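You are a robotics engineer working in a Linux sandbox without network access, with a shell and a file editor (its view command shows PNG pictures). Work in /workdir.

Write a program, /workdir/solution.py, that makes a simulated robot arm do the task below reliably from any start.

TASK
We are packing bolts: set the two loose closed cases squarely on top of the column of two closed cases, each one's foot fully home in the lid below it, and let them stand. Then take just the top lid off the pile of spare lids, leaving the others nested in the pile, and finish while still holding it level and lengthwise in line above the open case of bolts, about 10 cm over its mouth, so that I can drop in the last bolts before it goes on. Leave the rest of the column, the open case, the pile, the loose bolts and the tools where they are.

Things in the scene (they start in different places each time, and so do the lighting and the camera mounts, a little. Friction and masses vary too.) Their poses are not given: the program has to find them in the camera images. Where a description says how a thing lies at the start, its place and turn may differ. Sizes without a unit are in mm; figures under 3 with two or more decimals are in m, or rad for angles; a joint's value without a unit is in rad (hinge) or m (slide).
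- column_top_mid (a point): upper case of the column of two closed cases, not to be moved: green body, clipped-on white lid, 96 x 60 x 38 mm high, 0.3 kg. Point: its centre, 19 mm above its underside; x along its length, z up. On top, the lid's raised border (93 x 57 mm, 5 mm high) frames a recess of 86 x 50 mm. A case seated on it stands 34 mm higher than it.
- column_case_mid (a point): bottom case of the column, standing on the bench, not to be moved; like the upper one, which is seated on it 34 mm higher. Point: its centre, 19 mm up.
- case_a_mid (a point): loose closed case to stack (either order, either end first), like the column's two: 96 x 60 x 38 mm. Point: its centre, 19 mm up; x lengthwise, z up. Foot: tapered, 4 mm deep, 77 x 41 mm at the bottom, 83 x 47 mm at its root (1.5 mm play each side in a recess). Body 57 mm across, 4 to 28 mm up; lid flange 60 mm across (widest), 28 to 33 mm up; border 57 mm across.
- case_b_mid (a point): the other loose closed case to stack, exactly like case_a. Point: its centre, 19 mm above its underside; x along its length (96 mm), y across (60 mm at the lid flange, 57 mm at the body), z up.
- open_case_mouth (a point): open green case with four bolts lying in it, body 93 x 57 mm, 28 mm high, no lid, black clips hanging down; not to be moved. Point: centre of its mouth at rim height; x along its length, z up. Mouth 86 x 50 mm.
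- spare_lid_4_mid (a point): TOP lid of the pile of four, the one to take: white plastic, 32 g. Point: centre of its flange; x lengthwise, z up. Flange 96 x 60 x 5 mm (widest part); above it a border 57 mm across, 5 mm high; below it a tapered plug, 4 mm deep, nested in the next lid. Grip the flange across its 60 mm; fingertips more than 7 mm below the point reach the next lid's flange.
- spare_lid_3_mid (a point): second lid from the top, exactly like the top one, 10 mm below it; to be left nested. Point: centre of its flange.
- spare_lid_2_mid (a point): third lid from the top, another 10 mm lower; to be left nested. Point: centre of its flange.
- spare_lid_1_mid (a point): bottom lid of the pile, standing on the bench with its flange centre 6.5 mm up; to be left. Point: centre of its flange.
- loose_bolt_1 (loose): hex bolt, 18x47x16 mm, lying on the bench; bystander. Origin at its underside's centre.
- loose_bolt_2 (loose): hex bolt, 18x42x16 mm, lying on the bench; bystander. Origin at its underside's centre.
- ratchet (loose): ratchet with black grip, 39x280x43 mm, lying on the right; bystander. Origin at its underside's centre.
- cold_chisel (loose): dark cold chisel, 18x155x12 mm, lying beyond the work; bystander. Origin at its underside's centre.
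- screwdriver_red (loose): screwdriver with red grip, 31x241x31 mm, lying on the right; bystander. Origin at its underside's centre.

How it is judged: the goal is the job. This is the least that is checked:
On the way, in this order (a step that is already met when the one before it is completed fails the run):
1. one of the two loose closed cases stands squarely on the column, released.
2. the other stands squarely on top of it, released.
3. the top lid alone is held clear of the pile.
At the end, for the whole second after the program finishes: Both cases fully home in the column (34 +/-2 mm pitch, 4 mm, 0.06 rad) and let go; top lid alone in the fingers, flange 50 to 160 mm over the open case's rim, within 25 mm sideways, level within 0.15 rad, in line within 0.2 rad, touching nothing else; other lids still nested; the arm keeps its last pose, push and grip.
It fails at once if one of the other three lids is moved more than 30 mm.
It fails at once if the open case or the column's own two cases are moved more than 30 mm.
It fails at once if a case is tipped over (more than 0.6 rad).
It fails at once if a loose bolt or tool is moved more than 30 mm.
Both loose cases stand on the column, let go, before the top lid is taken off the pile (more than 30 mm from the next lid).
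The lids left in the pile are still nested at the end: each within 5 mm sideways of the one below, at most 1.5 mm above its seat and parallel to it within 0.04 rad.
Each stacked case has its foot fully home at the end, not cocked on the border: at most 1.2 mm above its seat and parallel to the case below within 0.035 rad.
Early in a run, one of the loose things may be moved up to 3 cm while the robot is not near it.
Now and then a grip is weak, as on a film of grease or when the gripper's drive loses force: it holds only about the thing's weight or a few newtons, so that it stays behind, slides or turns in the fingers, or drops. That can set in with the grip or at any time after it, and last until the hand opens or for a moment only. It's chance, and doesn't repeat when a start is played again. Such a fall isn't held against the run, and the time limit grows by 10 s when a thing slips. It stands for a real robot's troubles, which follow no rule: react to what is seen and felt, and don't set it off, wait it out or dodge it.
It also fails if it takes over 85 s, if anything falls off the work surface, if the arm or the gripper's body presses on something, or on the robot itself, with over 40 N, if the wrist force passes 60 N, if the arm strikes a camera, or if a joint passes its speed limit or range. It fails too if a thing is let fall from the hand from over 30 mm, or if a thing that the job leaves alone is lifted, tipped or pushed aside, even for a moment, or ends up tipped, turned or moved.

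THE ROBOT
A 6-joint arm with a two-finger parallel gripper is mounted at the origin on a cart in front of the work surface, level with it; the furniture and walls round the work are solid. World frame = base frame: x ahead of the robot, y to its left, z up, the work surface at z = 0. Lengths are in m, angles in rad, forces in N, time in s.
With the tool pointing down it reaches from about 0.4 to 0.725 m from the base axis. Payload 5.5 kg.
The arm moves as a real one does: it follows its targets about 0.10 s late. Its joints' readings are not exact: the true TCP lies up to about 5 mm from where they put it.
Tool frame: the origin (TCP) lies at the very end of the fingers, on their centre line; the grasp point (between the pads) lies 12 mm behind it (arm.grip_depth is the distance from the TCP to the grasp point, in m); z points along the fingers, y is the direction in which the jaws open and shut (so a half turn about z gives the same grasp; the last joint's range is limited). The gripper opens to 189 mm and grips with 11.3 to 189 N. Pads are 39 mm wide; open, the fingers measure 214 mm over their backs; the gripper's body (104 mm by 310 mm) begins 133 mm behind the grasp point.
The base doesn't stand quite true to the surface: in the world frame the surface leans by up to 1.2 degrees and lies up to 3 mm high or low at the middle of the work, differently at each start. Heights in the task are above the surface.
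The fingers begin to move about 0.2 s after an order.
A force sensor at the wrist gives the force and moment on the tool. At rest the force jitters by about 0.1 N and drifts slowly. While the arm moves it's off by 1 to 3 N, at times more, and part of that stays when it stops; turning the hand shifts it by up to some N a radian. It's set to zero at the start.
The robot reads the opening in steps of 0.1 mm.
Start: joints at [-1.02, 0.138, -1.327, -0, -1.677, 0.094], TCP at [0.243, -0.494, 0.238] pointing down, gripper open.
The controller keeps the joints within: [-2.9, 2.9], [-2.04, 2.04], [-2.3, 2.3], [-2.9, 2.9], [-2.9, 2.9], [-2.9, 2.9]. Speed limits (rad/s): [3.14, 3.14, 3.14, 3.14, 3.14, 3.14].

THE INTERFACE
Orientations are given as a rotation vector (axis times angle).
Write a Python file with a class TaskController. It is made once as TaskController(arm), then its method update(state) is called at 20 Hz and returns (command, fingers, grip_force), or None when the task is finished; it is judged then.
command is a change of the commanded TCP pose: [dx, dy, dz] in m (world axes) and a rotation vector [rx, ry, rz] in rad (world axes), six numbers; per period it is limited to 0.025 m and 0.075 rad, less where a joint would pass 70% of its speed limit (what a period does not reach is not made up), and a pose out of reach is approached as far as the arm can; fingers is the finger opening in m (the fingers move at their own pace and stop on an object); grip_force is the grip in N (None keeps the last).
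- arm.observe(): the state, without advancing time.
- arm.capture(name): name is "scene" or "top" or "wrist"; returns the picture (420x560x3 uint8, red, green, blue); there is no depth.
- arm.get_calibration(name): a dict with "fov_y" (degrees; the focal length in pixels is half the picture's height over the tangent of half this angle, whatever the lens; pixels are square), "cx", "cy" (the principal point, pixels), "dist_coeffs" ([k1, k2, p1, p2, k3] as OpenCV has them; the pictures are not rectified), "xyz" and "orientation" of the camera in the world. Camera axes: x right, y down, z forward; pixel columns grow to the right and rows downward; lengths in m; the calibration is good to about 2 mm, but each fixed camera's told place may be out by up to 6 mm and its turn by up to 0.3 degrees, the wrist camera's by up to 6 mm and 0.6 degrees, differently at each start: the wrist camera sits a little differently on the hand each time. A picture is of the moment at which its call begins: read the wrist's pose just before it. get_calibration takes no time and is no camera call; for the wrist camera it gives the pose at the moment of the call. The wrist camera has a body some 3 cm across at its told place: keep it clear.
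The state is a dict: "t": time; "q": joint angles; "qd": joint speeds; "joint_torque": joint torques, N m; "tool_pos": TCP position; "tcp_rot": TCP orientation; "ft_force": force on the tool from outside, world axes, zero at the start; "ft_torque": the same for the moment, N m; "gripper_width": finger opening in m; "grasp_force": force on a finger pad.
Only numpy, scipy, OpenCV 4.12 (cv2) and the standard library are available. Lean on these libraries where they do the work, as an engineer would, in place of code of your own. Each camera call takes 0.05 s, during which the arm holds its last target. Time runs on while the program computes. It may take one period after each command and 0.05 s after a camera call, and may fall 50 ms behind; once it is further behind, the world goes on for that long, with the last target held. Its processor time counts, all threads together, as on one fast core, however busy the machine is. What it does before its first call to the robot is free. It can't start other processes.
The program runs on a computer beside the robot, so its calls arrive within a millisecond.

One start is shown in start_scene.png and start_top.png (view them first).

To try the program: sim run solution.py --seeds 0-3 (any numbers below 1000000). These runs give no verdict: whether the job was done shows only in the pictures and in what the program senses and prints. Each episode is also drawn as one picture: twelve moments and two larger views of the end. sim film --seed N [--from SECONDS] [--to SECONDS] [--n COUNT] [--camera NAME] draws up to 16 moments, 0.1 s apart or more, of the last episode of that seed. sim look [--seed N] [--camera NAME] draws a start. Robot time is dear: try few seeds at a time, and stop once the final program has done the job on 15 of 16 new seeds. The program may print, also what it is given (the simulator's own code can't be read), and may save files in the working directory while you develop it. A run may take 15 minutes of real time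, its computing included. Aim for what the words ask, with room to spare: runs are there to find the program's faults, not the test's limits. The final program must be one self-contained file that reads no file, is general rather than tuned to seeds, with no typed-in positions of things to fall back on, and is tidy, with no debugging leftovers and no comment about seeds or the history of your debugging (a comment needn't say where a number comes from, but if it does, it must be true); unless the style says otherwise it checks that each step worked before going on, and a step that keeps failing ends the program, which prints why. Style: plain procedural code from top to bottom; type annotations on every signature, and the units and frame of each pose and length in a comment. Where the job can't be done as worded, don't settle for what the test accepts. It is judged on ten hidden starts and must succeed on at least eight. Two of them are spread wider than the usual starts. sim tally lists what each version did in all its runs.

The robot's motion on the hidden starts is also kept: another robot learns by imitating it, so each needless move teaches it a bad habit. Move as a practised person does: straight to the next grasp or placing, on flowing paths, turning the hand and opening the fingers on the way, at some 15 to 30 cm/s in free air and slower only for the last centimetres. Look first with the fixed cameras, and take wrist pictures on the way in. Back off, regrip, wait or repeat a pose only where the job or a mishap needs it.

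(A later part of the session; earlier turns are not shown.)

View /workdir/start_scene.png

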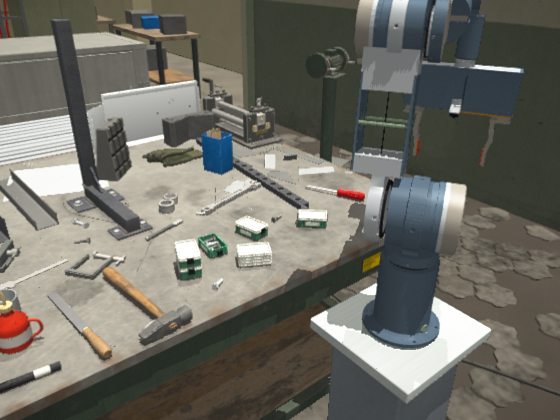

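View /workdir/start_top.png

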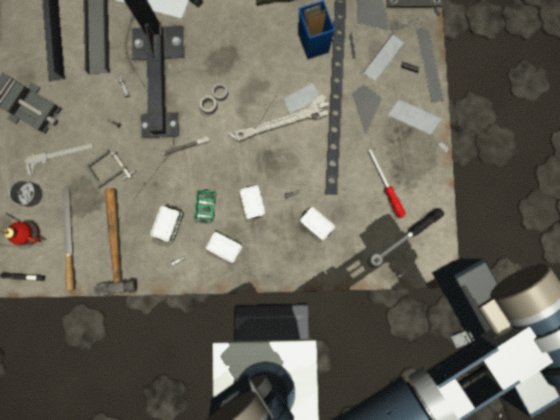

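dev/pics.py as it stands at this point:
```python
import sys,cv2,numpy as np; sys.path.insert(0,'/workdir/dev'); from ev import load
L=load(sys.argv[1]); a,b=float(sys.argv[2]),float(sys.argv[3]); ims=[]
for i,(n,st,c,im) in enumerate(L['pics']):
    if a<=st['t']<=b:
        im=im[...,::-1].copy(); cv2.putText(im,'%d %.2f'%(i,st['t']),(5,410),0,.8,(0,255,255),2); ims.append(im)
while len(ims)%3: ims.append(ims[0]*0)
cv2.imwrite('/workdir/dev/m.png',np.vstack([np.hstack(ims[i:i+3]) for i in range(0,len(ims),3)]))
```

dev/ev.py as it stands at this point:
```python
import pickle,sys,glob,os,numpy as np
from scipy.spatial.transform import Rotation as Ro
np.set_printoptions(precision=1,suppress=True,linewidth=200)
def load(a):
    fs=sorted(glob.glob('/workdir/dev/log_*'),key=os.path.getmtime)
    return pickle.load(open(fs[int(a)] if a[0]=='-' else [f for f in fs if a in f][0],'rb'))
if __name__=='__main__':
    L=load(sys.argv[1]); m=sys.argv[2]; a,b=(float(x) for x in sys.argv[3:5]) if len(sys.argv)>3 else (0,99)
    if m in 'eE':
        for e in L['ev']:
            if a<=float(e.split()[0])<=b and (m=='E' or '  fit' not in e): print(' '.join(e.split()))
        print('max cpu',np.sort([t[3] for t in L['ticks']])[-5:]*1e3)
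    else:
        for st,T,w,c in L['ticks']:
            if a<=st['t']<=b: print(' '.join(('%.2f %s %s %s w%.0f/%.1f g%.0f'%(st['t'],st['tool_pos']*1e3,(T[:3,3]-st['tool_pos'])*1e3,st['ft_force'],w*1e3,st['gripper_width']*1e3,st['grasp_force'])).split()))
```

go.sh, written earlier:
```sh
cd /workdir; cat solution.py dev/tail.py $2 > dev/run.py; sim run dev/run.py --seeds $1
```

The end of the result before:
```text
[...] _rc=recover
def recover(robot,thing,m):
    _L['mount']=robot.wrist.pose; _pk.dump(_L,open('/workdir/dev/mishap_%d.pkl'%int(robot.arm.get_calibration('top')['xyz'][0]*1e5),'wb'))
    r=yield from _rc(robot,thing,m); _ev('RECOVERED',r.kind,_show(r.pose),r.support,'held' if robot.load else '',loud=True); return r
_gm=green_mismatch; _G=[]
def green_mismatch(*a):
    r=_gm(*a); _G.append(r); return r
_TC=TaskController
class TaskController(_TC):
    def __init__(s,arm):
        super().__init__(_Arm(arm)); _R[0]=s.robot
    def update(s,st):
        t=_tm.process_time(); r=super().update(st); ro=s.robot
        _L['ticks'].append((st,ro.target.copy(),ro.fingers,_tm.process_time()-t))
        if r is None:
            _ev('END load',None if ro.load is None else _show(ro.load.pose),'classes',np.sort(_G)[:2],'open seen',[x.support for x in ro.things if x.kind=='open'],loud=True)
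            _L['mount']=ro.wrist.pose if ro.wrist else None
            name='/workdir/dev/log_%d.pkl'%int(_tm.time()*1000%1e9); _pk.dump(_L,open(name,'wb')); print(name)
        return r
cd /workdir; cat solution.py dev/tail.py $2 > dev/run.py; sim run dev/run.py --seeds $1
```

```bash
cd /workdir && bash dev/go.sh 3,6,20,21 2>&1 | tail -80
```

```text
seed 3: ran (18.1 s, 0.15 s of it while the program computed)
  peaks (forces smoothed over 0.04 s; joint_speed as a share of its limit): {'wrist_N': 16.36, 'joint_speed': 0.43}
  printed:
    2.80 GRIP case [ 523.  -336.8   23.4   -0.7   -0.1  144.9] best z 23.4 w 59.6
    6.50 GAP 1.13 F [-4.1  0.6 15.7] lat [ 0.1 -0.2] load [  0.4   0.  -12.8   0.   -0.    0. ]
    6.90 CONFIRM True [ 0.2 -0.2  1.2  0.6 -0.8 -0.2]
    9.45 GRIP case [461.  294.2  25.9  -1.4  -0.7  23.2] best z 25.8 w 59.6
    12.10 GAP 0.29 F [-3.6 -1.5 18.9] lat [ 0.1 -0.2] load [  0.4   0.  -12.3   0.   -0.    0. ]
    12.50 CONFIRM True [-0.1 -0.1  0.   0.6 -0.4 -0.1]
    15.45 GRIP pile [552.8  42.7  32.9  -0.8  -0.2  71. ] best z 32.4 w 59.7
    16.8 s: both cases are stacked and the lid is held over the open case
    16.80 END load [ 0.1  0.  -2.5  0.  -0.   0. ] classes [372.6 506.8] open seen [92]
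    /workdir/dev/log_225476929.pkl
seed 6: ran (22.58 s, 0.18 s of it while the program computed)
  peaks (forces smoothed over 0.04 s; joint_speed as a share of its limit): {'wrist_N': 12.28, 'joint_speed': 0.53}
  printed:
    3.48 GRIP case [499.1 -63.7  30.3   1.    0.  143.8] best z 30.3 w 59.6
    6.53 GAP 1.03 F [-3.  -0.6 13.7] lat [ 0.2 -0.1] load [  0.2   0.  -12.3   0.   -0.    0. ]
    6.93 CONFIRM True [ 0.3 -0.2  0.7  0.8  0.4  0.1]
    9.33 GRIP case [687.1  63.8  27.2   0.9  -0.2 150.7] best z 27.2 w 59.6
    11.88 GAP -0.17 F [-1.4 -2.1 12.5] lat [ 0.2 -0.2] load [ -0.4   0.  -11.8   0.   -0.    0. ]
    12.28 CONFIRM True [ 0.1 -0.3  0.  -0.6  0.3  0.1]
    15.88 GRIP pile [ 465.1 -333.3   35.6    1.    -0.1  153.5] best z 35.7 w 59.7
    16.1 s: the grip on the lid is weak
    16.88 RECOVERED pile [ 464.2 -333.3   35.3    1.    -0.2  153.5] 162 
    17.98 GRIP pile [ 464.3 -333.4   35.6    1.1   -0.1  153.5] best z 35.7 w 59.7
    21.3 s: both cases are stacked and the lid is held over the open case
    21.28 END load [-0.1  0.  -2.2  0.  -0.   0. ] classes [ 67.8 181.6] open seen [82]
    /workdir/dev/log_225490676.pkl
seed 20: ran (21.16 s, 0.16 s of it while the program computed)
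  peaks (forces smoothed over 0.04 s; joint_speed as a share of its limit): {'wrist_N': 11.61, 'joint_speed': 0.58}
  printed:
    3.41 GRIP case [ 542.3 -115.1   28.1   -0.5    0.5   86.3] best z 28.1 w 59.6
    6.56 GAP 0.30 F [-2.6 -1.  14.3] lat [ 0.  -0.6] load [ -0.1   0.  -13.    0.   -0.    0. ]
    6.96 CONFIRM True [ 0.3 -0.7  1.6 -0.9 -1.1  0.1]
    10.21 GRIP case [645.5 137.9  26.   -0.6   1.   91.2] best z 25.9 w 59.6
    13.66 GAP -0.79 F [-1.3  2.2 13.7] lat [ 0.2 -0.2] load [ -0.1   0.  -12.    0.   -0.    0. ]
    14.06 CONFIRM True [ 0.2 -0.5  0.1 -0.4 -1.   0.2]
    17.36 GRIP pile [440.8 215.3  29.7  -0.5   0.7 117.9] best z 29.4 w 59.7
    19.9 s: both cases are stacked and the lid is held over the open case
    19.86 END load [-0.2  0.  -2.2  0.  -0.   0. ] classes [417. 568.] open seen [92]
    /workdir/dev/log_225484225.pkl
seed 21: ran (19.07 s, 0.17 s of it while the program computed)
  peaks (forces smoothed over 0.04 s; joint_speed as a share of its limit): {'wrist_N': 8.82, 'joint_speed': 0.54}
  printed:
    2.48 GRIP case [ 352.2 -320.9   35.1    0.8    0.6   66.1] best z 35.0 w 59.6
    6.38 GAP 1.85 F [-0.2  0.5  8.8] lat [ 0.4 -0.2] load [ -0.1   0.  -11.2   0.   -0.    0. ]
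    6.78 CONFIRM True [ 0.1 -0.3  1.3  0.1 -0.1 -0. ]
    9.57 GRIP case [697.9 -40.7  25.8   0.9   0.5   9.6] best z 25.8 w 59.6
    12.57 GAP 0.61 F [-0.7  1.3  6.6] lat [ 0.5 -0.1] load [  0.2   0.  -12.    0.   -0.    0. ]
    12.97 CONFIRM True [ 0.4 -0.2  0.3 -0.1 -0.  -0.1]
    15.57 GRIP pile [407.7 296.5  35.3   1.    0.6  68. ] best z 35.0 w 59.7
    17.8 s: both cases are stacked and the lid is held over the open case
    17.77 END load [-0.   0.  -2.1  0.  -0.   0. ] classes [652.3 704.1] open seen [86]
    /workdir/dev/log_225480986.pkl
seed 3 drawn, picture: /workdir/pics/film_51_3.png
seed 6 drawn, picture: /workdir/pics/film_51_6.png
seed 20 drawn, picture: /workdir/pics/film_51_20.png
seed 21 drawn, picture: /workdir/pics/film_51_21.png
4 run
```

View /workdir/pics/film_51_3.png

```bash
cd /workdir && sim tally | tail -30
```

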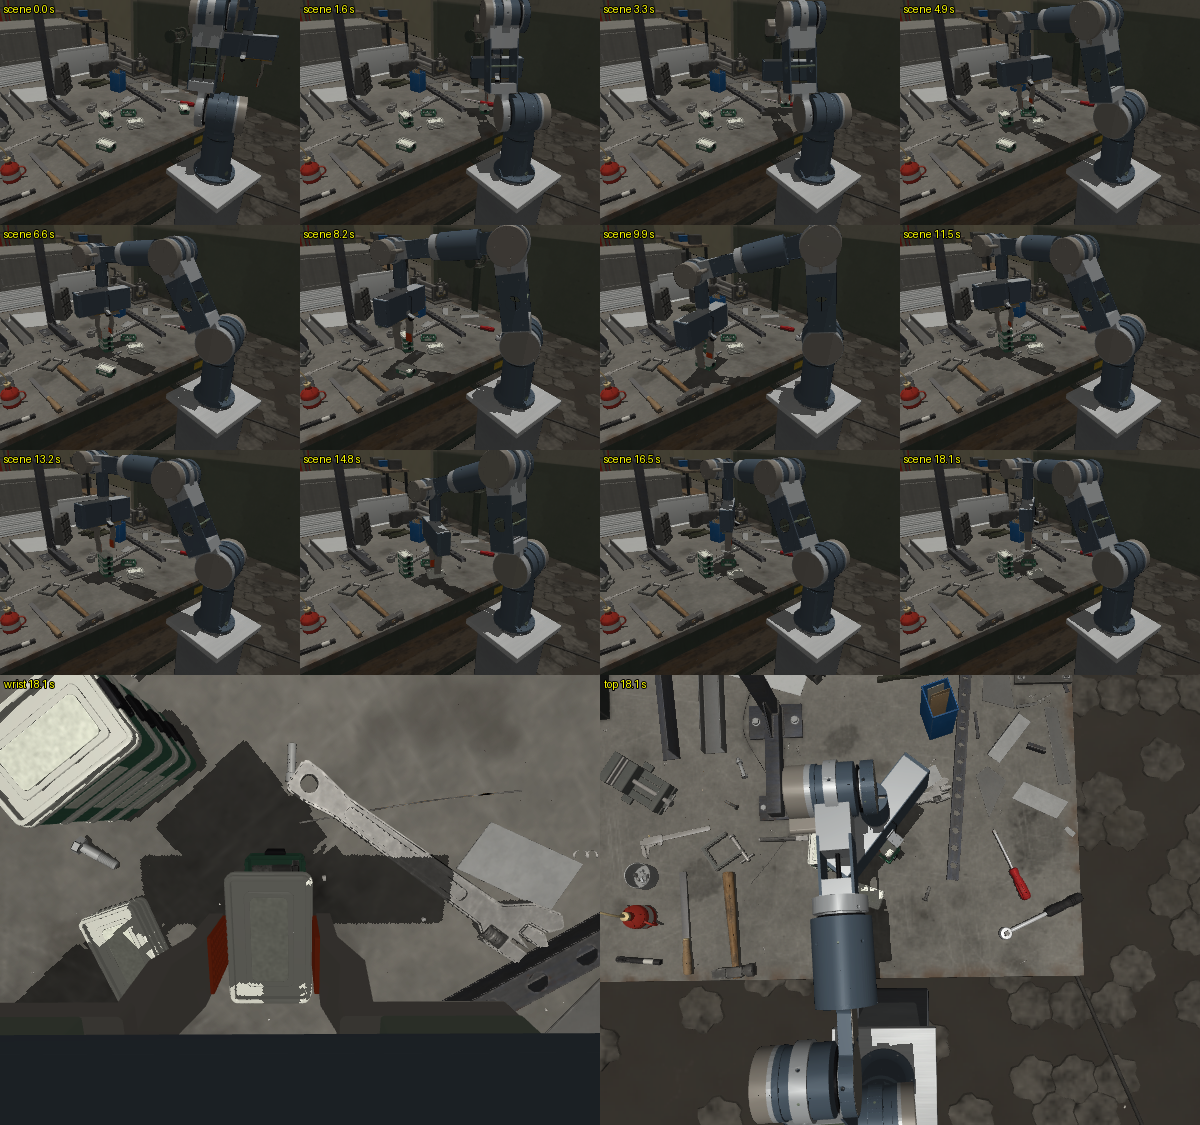

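```text
version 1, dev/probe.py: 2 runs, on seeds 0-1; peak wrist force 0 N, highest fall 0 mm, largest shift of a thing to be left alone 0 mm
version 2, dev/probe2.py: 1 runs, on seeds 0; peak wrist force 16 N, highest fall 0 mm, largest shift of a thing to be left alone 0 mm
version 3, dev/run.py: 2 runs, on seeds 0-1; peak wrist force 14 N, highest fall 0 mm, largest shift of a thing to be left alone 1 mm
version 4, dev/run.py: 4 runs, on seeds 1-4; peak wrist force 18 N, highest fall 0 mm, largest shift of a thing to be left alone 2 mm
version 5, dev/run.py: 6 runs, on seeds 1,3-7; peak wrist force 73 N, highest fall 0 mm, largest shift of a thing to be left alone 210 mm
version 6, dev/probe.py: 28 runs, on seeds 0-27; peak wrist force 0 N, highest fall 803 mm, largest shift of a thing to be left alone 882 mm
version 7, dev/run.py: 4 runs, on seeds 3-6; peak wrist force 17 N, highest fall 0 mm, largest shift of a thing to be left alone 19 mm
version 8, dev/run.py: 4 runs, on seeds 3,6,20-21; peak wrist force 16 N, highest fall 0 mm, largest shift of a thing to be left alone 0 mm
The program as it stands hasn't run.
```

```bash
cd /workdir && cat > dev/inj_drop.py <<'EOF'

_TC2=TaskController
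class TaskController(_TC2):
    done={'case':None,'lid':None}
    def update(s,st):
        r=super().update(st); ro=s.robot
        if r is None: return r
        if ro.load is not None and s.done[ro.load.kind] is None and apart(tcp_pose(st),ro.vacated[-1].pose)>0.05:
            s.done[ro.load.kind]=st['t']; _ev('INJECT drop',ro.load.kind,st['tool_pos']*1e3,loud=True)
        if any(t is not None and st['t']-t<0.14 for t in s.done.values()):
            return r[0],0.064,r[2]
        return r
EOF
bash dev/go.sh 20,21 dev/inj_drop.py 2>&1 | tail -60
```

```text
seed 20: ran (9.32 s, 0.82 s of it while the program computed)
  peaks (forces smoothed over 0.04 s; joint_speed as a share of its limit): {'wrist_N': 7.7, 'joint_speed': 0.48}
  printed:
    3.41 GRIP case [ 542.3 -115.1   28.1   -0.5    0.5   86.3] best z 28.1 w 59.6
    4.26 INSECURE [-0.7 -0.  -8.6  1.7  4.  -0. ] g 45
    4.61 INJECT drop case [ 512.3 -170.8  120.3]
    5.01 load unseen
    5.1 s: the case slipped out of the fingers
    7.7 s: stopped: the case can't be found standing upright anywhere near
    7.73 END load None classes [417. 568.] open seen [0]
    /workdir/dev/log_225547173.pkl
seed 21: ran (26.43 s, 0.28 s of it while the program computed)
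  peaks (forces smoothed over 0.04 s; joint_speed as a share of its limit): {'wrist_N': 12.59, 'joint_speed': 0.6}
  printed:
    2.46 GRIP case [ 352.2 -320.9   35.1    0.8    0.7   66.1] best z 35.0 w 59.6
    3.21 INJECT drop case [ 363.2 -271.3  113.3]
    3.51 load unseen
    3.7 s: the case slipped out of the fingers
    4.11 RECOVERED case [ 394.5 -186.2   33.2    1.1   -1.    78.2] 100 
    5.77 GRIP case [ 394.7 -185.7   33.6    1.8    0.5   78.2] best z 33.6 w 59.6
    9.07 GAP 1.61 F [-1.9 -0.2 14.3] lat [ 0.2 -0.2] load [ -0.    0.  -11.5   0.   -0.    0. ]
    9.47 CONFIRM True [-0.2  0.2  0.9  0.2  0.3 -0. ]
    12.27 GRIP case [697.9 -40.7  25.8   0.9   0.4   9.6] best z 25.9 w 59.6
    15.17 GAP 0.53 F [-2.3  0.3 15.5] lat [ 0.4 -0.1] load [  0.1   0.  -11.8   0.   -0.    0. ]
    15.57 CONFIRM True [ 0.4 -0.1  0.2 -0.3 -0.  -0.1]
    18.17 GRIP pile [407.8 296.6  35.1   1.1   0.7  68. ] best z 34.8 w 59.7
    18.82 INJECT drop lid [422.2 247.2 105.9]
    19.12 load unseen
    19.3 s: the lid slipped out of the fingers
    19.72 RECOVERED lid [434.2 145.3   4.4   0.1   0.5  56.9] 97 
    21.83 GRIP lid [435.1 145.    5.6   2.4   1.1  57.3] best z 5.6 w 59.7
    22.0 s: the grip on the lid is weak
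    22.53 RECOVERED lid [433.9 144.7   4.8   2.4   1.1  57.5] 148 
    23.38 GRIP lid [434.  144.7   4.9   2.3   0.9  57.5] best z 4.9 w 59.7
    25.1 s: both cases are stacked and the lid is held over the open case
    25.13 END load [-0.2  0.  -2.7  0.  -0.   0. ] classes [652.3 704.1] open seen [89]
    /workdir/dev/log_225593343.pkl
seed 20 drawn, picture: /workdir/pics/film_53_20.png
seed 21 drawn, picture: /workdir/pics/film_53_21.png
2 run
```

View /workdir/pics/film_53_20.png

```bash
cd /workdir && python3 dev/pics.py 225547173 3.3 8; python3 dev/ev.py 225547173 E 3.3 8 | tail -90
```

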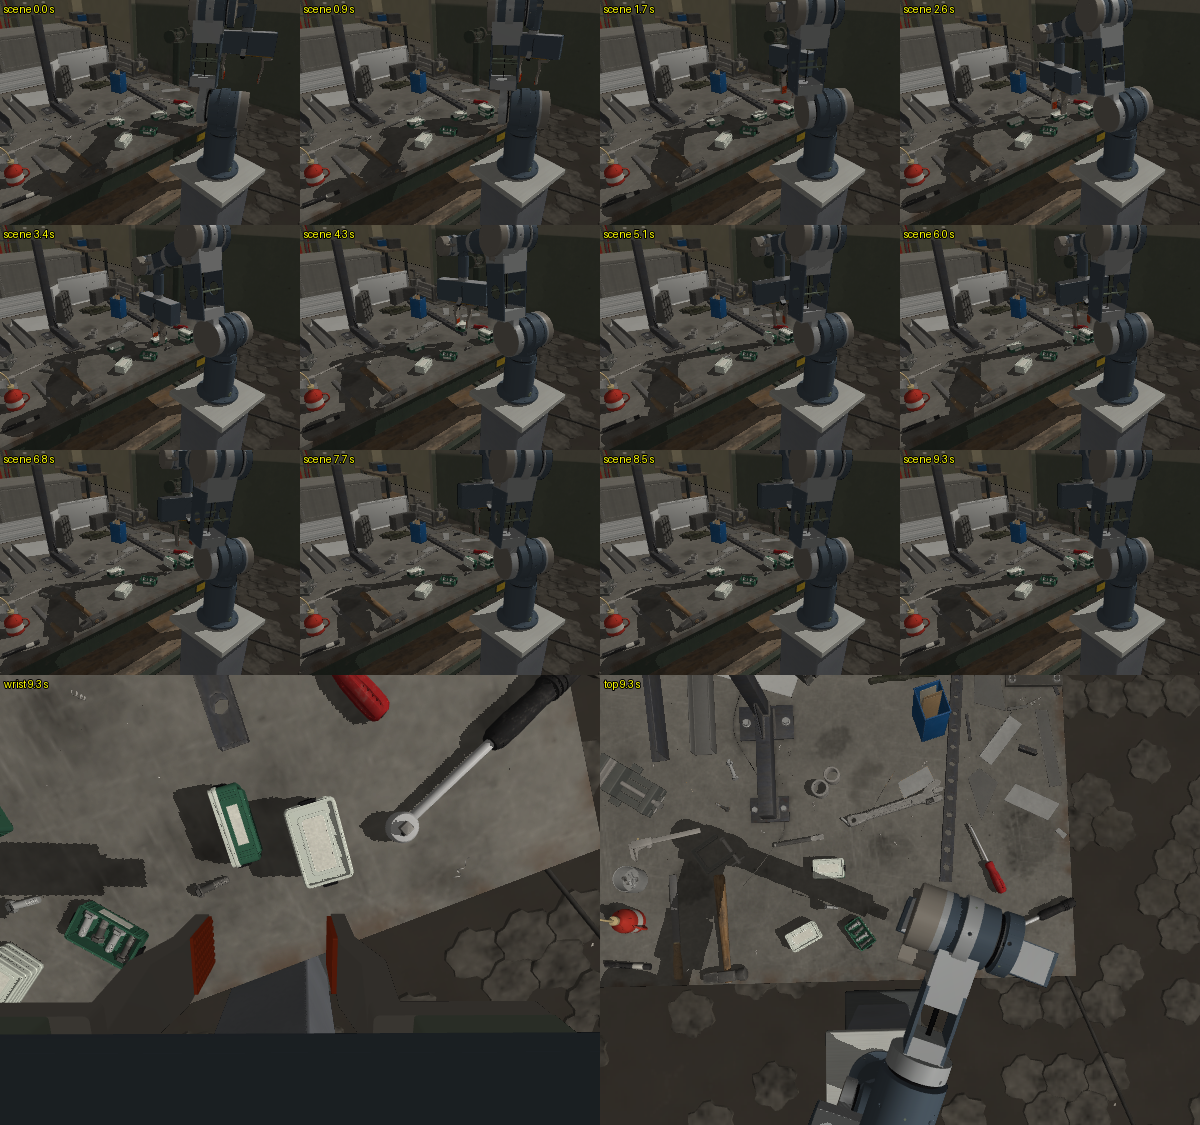

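```text
3.41 GRIP case [ 542.3 -115.1 28.1 -0.5 0.5 86.3] best z 28.1 w 59.6
3.51 fit case (2, 2) 101 0.93 [ -0.2 0. -13.1 0.1 -0. 0. ]
3.51 fit case (10, 6, 3, 2, 2) 101 0.93 [ -0.2 0. -12.9 0.4 0.1 0.1]
3.51 fit column (4, 3, 2) 11 0.61 [ 453.9 -269.7 62. -0. 0.3 -2.4]
3.51 fit column (4, 3, 2, 2) 6 0.33 [ 454.9 -273.2 62.5 0. 0.4 0.6]
3.51 pic 7 sight column False [ 454.6 -268.8 62.5 0. 0.3 -2.2] doubt 0.56 best [ 454.6 -268.8 62.5 -0.2 0.3 -2.2] rel [ 56. -115. 173.]
3.76 fit case (2, 2) 101 0.93 [ -0.2 0. -13.1 0.1 -0. 0. ]
3.76 fit case (10, 6, 3, 2, 2) 100 0.92 [ -0.3 0. -12.8 0.4 0.2 0.1]
3.76 fit column (4, 3, 2) 16 0.73 [ 455.3 -269. 64.7 0.1 0.5 -2.5]
3.76 fit column (4, 3, 2, 2) 8 0.50 [ 453.7 -272.6 62.6 -0. 0.3 -3.6]
3.76 pic 8 sight column False [ 454.6 -268.8 62.5 0. 0.3 -2.2] doubt 0.56 best [ 454.6 -268.8 62.5 -0.2 0.3 -2.2] rel [ 58. -119. 189.]
4.01 fit case (2, 2) 98 0.92 [ -0.2 0. -13. 0.1 0. 0. ]
4.01 fit case (10, 6, 3, 2, 2) 98 0.91 [ -0.3 0. -12.8 0.3 0.4 0.1]
4.01 fit column (4, 3, 2) 39 1.00 [ 455.4 -268.2 65.5 0.4 1.2 -1.8]
4.01 fit column (4, 3, 2, 2) 37 1.00 [ 454.5 -272.4 64. -0. 0.2 -2.5]
4.01 pic 9 sight column True [ 454.6 -268.8 62.8 0.3 0.5 -2.1] doubt 0.51 best [ 454.6 -268.8 62.9 -0. 0.4 -2.1] rel [ 75. -117. 243.]
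4.26 fit case (2, 2) 72 0.68 [ 0.2 0.1 -11.7 -0.1 -0.1 -0. ]
4.26 fit case (10, 6, 3, 2, 2) 90 0.85 [-0.6 0. -8.9 1.5 3.8 -0. ]
4.26 fit case (10, 6, 3, 2, 2) 92 0.87 [-0.6 -0. -8.8 1.6 3.9 -0. ]
4.26 fit case (10, 6, 3, 2, 2) 97 0.92 [-0.7 -0. -8.6 1.7 4. -0. ]
4.26 fit case (10, 6, 3, 2, 2) 90 0.85 [-0.6 0. -9. 1.5 3.8 -0. ]
4.26 fit case (10, 6, 3, 2, 2) 91 0.86 [-0.6 -0. -8.9 1.5 3.8 -0. ]
4.26 fit case (10, 6, 3, 2, 2) 80 0.80 [-0. -0.2 -7.6 -4.3 4.9 1. ]
4.26 fit case (10, 6, 3, 2, 2) 87 0.82 [-0.8 -0.2 -8. 2.8 3.1 -0.4]
4.26 INSECURE [-0.7 -0. -8.6 1.7 4. -0. ] g 45
4.26 fit column (4, 3, 2) 63 0.98 [ 459.3 -266.5 74.2 0.2 0.7 -2.3]
4.26 fit column (4, 3, 2, 2) 66 1.00 [ 460.2 -265.9 76.2 0.1 0.7 -2.3]
4.26 pic 10 sight column True [ 454.6 -268.9 63.1 0.2 0.6 -2.2] doubt 0.48 best [ 454.6 -268.9 63.2 -0. 0.5 -2.1] rel [ 94. -85. 278.]
4.51 fit case (2, 2) 87 0.82 [-0.7 -0.1 -8.6 1.7 4. -0. ]
4.51 fit case (10, 6, 3, 2, 2) 93 0.87 [-0.7 -0.1 -8.6 1.6 5. 0.1]
4.51 fit column (4, 3, 2) 60 1.00 [ 454. -269.4 63.4 0.2 0.6 -2.4]
4.51 fit column (4, 3, 2, 2) 60 1.00 [ 453.9 -269.5 63.1 0.2 0.6 -2.4]
4.51 pic 11 sight column True [ 454.5 -269. 63.2 0.2 0.6 -2.2] doubt 0.46 best [ 454.5 -269. 63.3 -0. 0.5 -2.2] rel [ 93. -40. 300.]
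4.61 INJECT drop case [ 512.3 -170.8 120.3]
4.76 fit case (2, 2) 86 0.84 [-0.8 -0.1 -8.6 1.6 5. 0.1]
4.76 fit case (10, 6, 3, 2, 2) 85 0.82 [-0.8 -0.1 -8.8 1.4 5.5 0.3]
4.76 fit column (4, 3, 2) 100 0.95 [ 451.8 -270.2 59.2 -0.7 0.8 -2. ]
4.76 fit column (4, 3, 2, 2) 60 1.00 [ 453.8 -269.6 63.1 0.1 0.5 -2.3]
4.76 pic 12 sight column True [ 453.9 -269.3 62.1 0.1 0.5 -2.2] doubt 0.40 best [ 453.9 -269.3 62.3 -0.1 0.4 -2.2] rel [ 67. -2. 315.]
5.01 fit case (2, 2) 22 0.20 [-0.8 0.1 -8.3 1.7 5. 0.1]
5.01 fit case (10, 6, 3, 2, 2) 41 0.46 [ -6.3 0.9 -20.2 18.2 2.3 0.9]
5.01 fit case (10, 6, 3, 2, 2) 42 0.43 [ -0. 1.3 -12.9 4.1 4.9 -0. ]
5.01 fit case (10, 6, 3, 2, 2) 43 0.46 [ -0.3 1.3 -12.1 4.4 7. -0.2]
5.01 fit case (10, 6, 3, 2, 2) 43 0.46 [ 0.2 1.3 -13.3 4. 4.7 -0. ]
5.01 fit case (10, 6, 3, 2, 2) 47 0.51 [ -9.3 1. -17.7 12.2 1.3 0.6]
5.01 fit case (10, 6, 3, 2, 2) 53 0.54 [-11.3 1.2 -17. 6.5 -0.5 0.1]
5.01 fit case (10, 6, 3, 2, 2) 34 0.37 [ 0.1 1.2 -14.6 17.3 5.4 -0.1]
5.01 load unseen
5.01 fit column (4, 3, 2) 40 1.00 [ 453.6 -271.8 62.2 0.2 0.5 -6.3]
5.01 fit column (4, 3, 2, 2) 40 1.00 [ 449.9 -271.4 62.1 0.2 0.5 -6.3]
5.01 pic 13 sight column True [ 453.9 -269.3 62.1 0.1 0.5 -2.2] doubt 0.40 best [ 453.9 -269.3 62.3 -0.1 0.4 -2.2] rel [ 31. 20. 319.]
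5.56 fit case (4, 3, 2) 14 0.20 [ 533.2 -125.9 28. -0.2 0.4 82.9]
5.56 fit case (8, 5, 3, 2, 2) 55 0.72 [ 446.8 -272.3 49.4 4. -5. 171.4]
5.56 fit case (8, 5, 3, 2, 2) 29 0.05 [ 445.1 -461.5 28.2 -0. -0.8 111.6]
5.56 fit case (8, 5, 3, 2, 2) 23 0.07 [ 424.6 -411.1 27.9 0.2 -0.7 112.1]
5.56 fit case (8, 5, 3, 2, 2) 28 0.41 [ 562. -198.8 28.6 -3.7 -0.4 -8.9]
5.56 fit case (8, 5, 3, 2, 2) 20 0.37 [ 508.1 -374.6 21.3 1.2 1. 21.9]
5.56 fit case (8, 5, 3, 2, 2) 55 0.71 [ 447.3 -272.3 50.8 3.2 -4.6 171.6]
6.58 fit case (4, 3, 2) 19 0.23 [ 529. -126.4 27.8 -0.2 0.4 83.8]
6.58 fit case (8, 5, 3, 2, 2) 97 0.97 [ 452. -271.7 61.8 0.5 0.7 173.9]
6.58 fit case (8, 5, 3, 2, 2) 28 0.02 [ 443. -462.4 26.9 -0.2 -0.6 111.6]
6.58 fit case (8, 5, 3, 2, 2) 43 0.30 [462.7 35.7 2. -16.1 1.9 110.6]
6.58 fit case (8, 5, 3, 2, 2) 55 0.65 [ 533. -185. -8.2 -0. 7.8 172.6]
6.58 fit case (8, 5, 3, 2, 2) 25 0.00 [ 425.1 -417.2 28.7 0.5 -1.2 111.7]
6.58 fit case (8, 5, 3, 2, 2) 97 0.97 [ 452.1 -271.6 62.2 0.4 0.2 173.9]
7.73 fit case (4, 3, 2) 16 0.23 [ 534.9 -128.6 27.9 -0.2 0.4 83.2]
7.73 fit case (8, 5, 3, 2, 2) 97 0.97 [ 451.6 -271.8 61.8 -0. 1.3 173.9]
7.73 fit case (8, 5, 3, 2, 2) 31 0.08 [ 441.6 -466.8 21. 1.9 1.5 112.8]
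7.73 fit case (8, 5, 3, 2, 2) 45 0.40 [464.3 30.8 2.4 -11. -2.5 112.2]
7.73 fit case (8, 5, 3, 2, 2) 61 0.69 [ 531.6 -186.8 -12.3 1.5 9.8 173. ]
7.73 fit case (8, 5, 3, 2, 2) 43 0.72 [ 450.5 -570.9 24.7 2.2 -4.2 -2.3]
7.73 fit case (8, 5, 3, 2, 2) 24 0.31 [465.7 -15.2 61.8 -1.2 -0.2 119.2]
7.73 fit case (8, 5, 3, 2, 2) 98 0.98 [ 451.8 -271.7 62.6 -0.4 1. 173.9]
7.73 END load None classes [417. 568.] open seen [0]
max cpu [102.2 284.  315.8 354.1 400.4]
```

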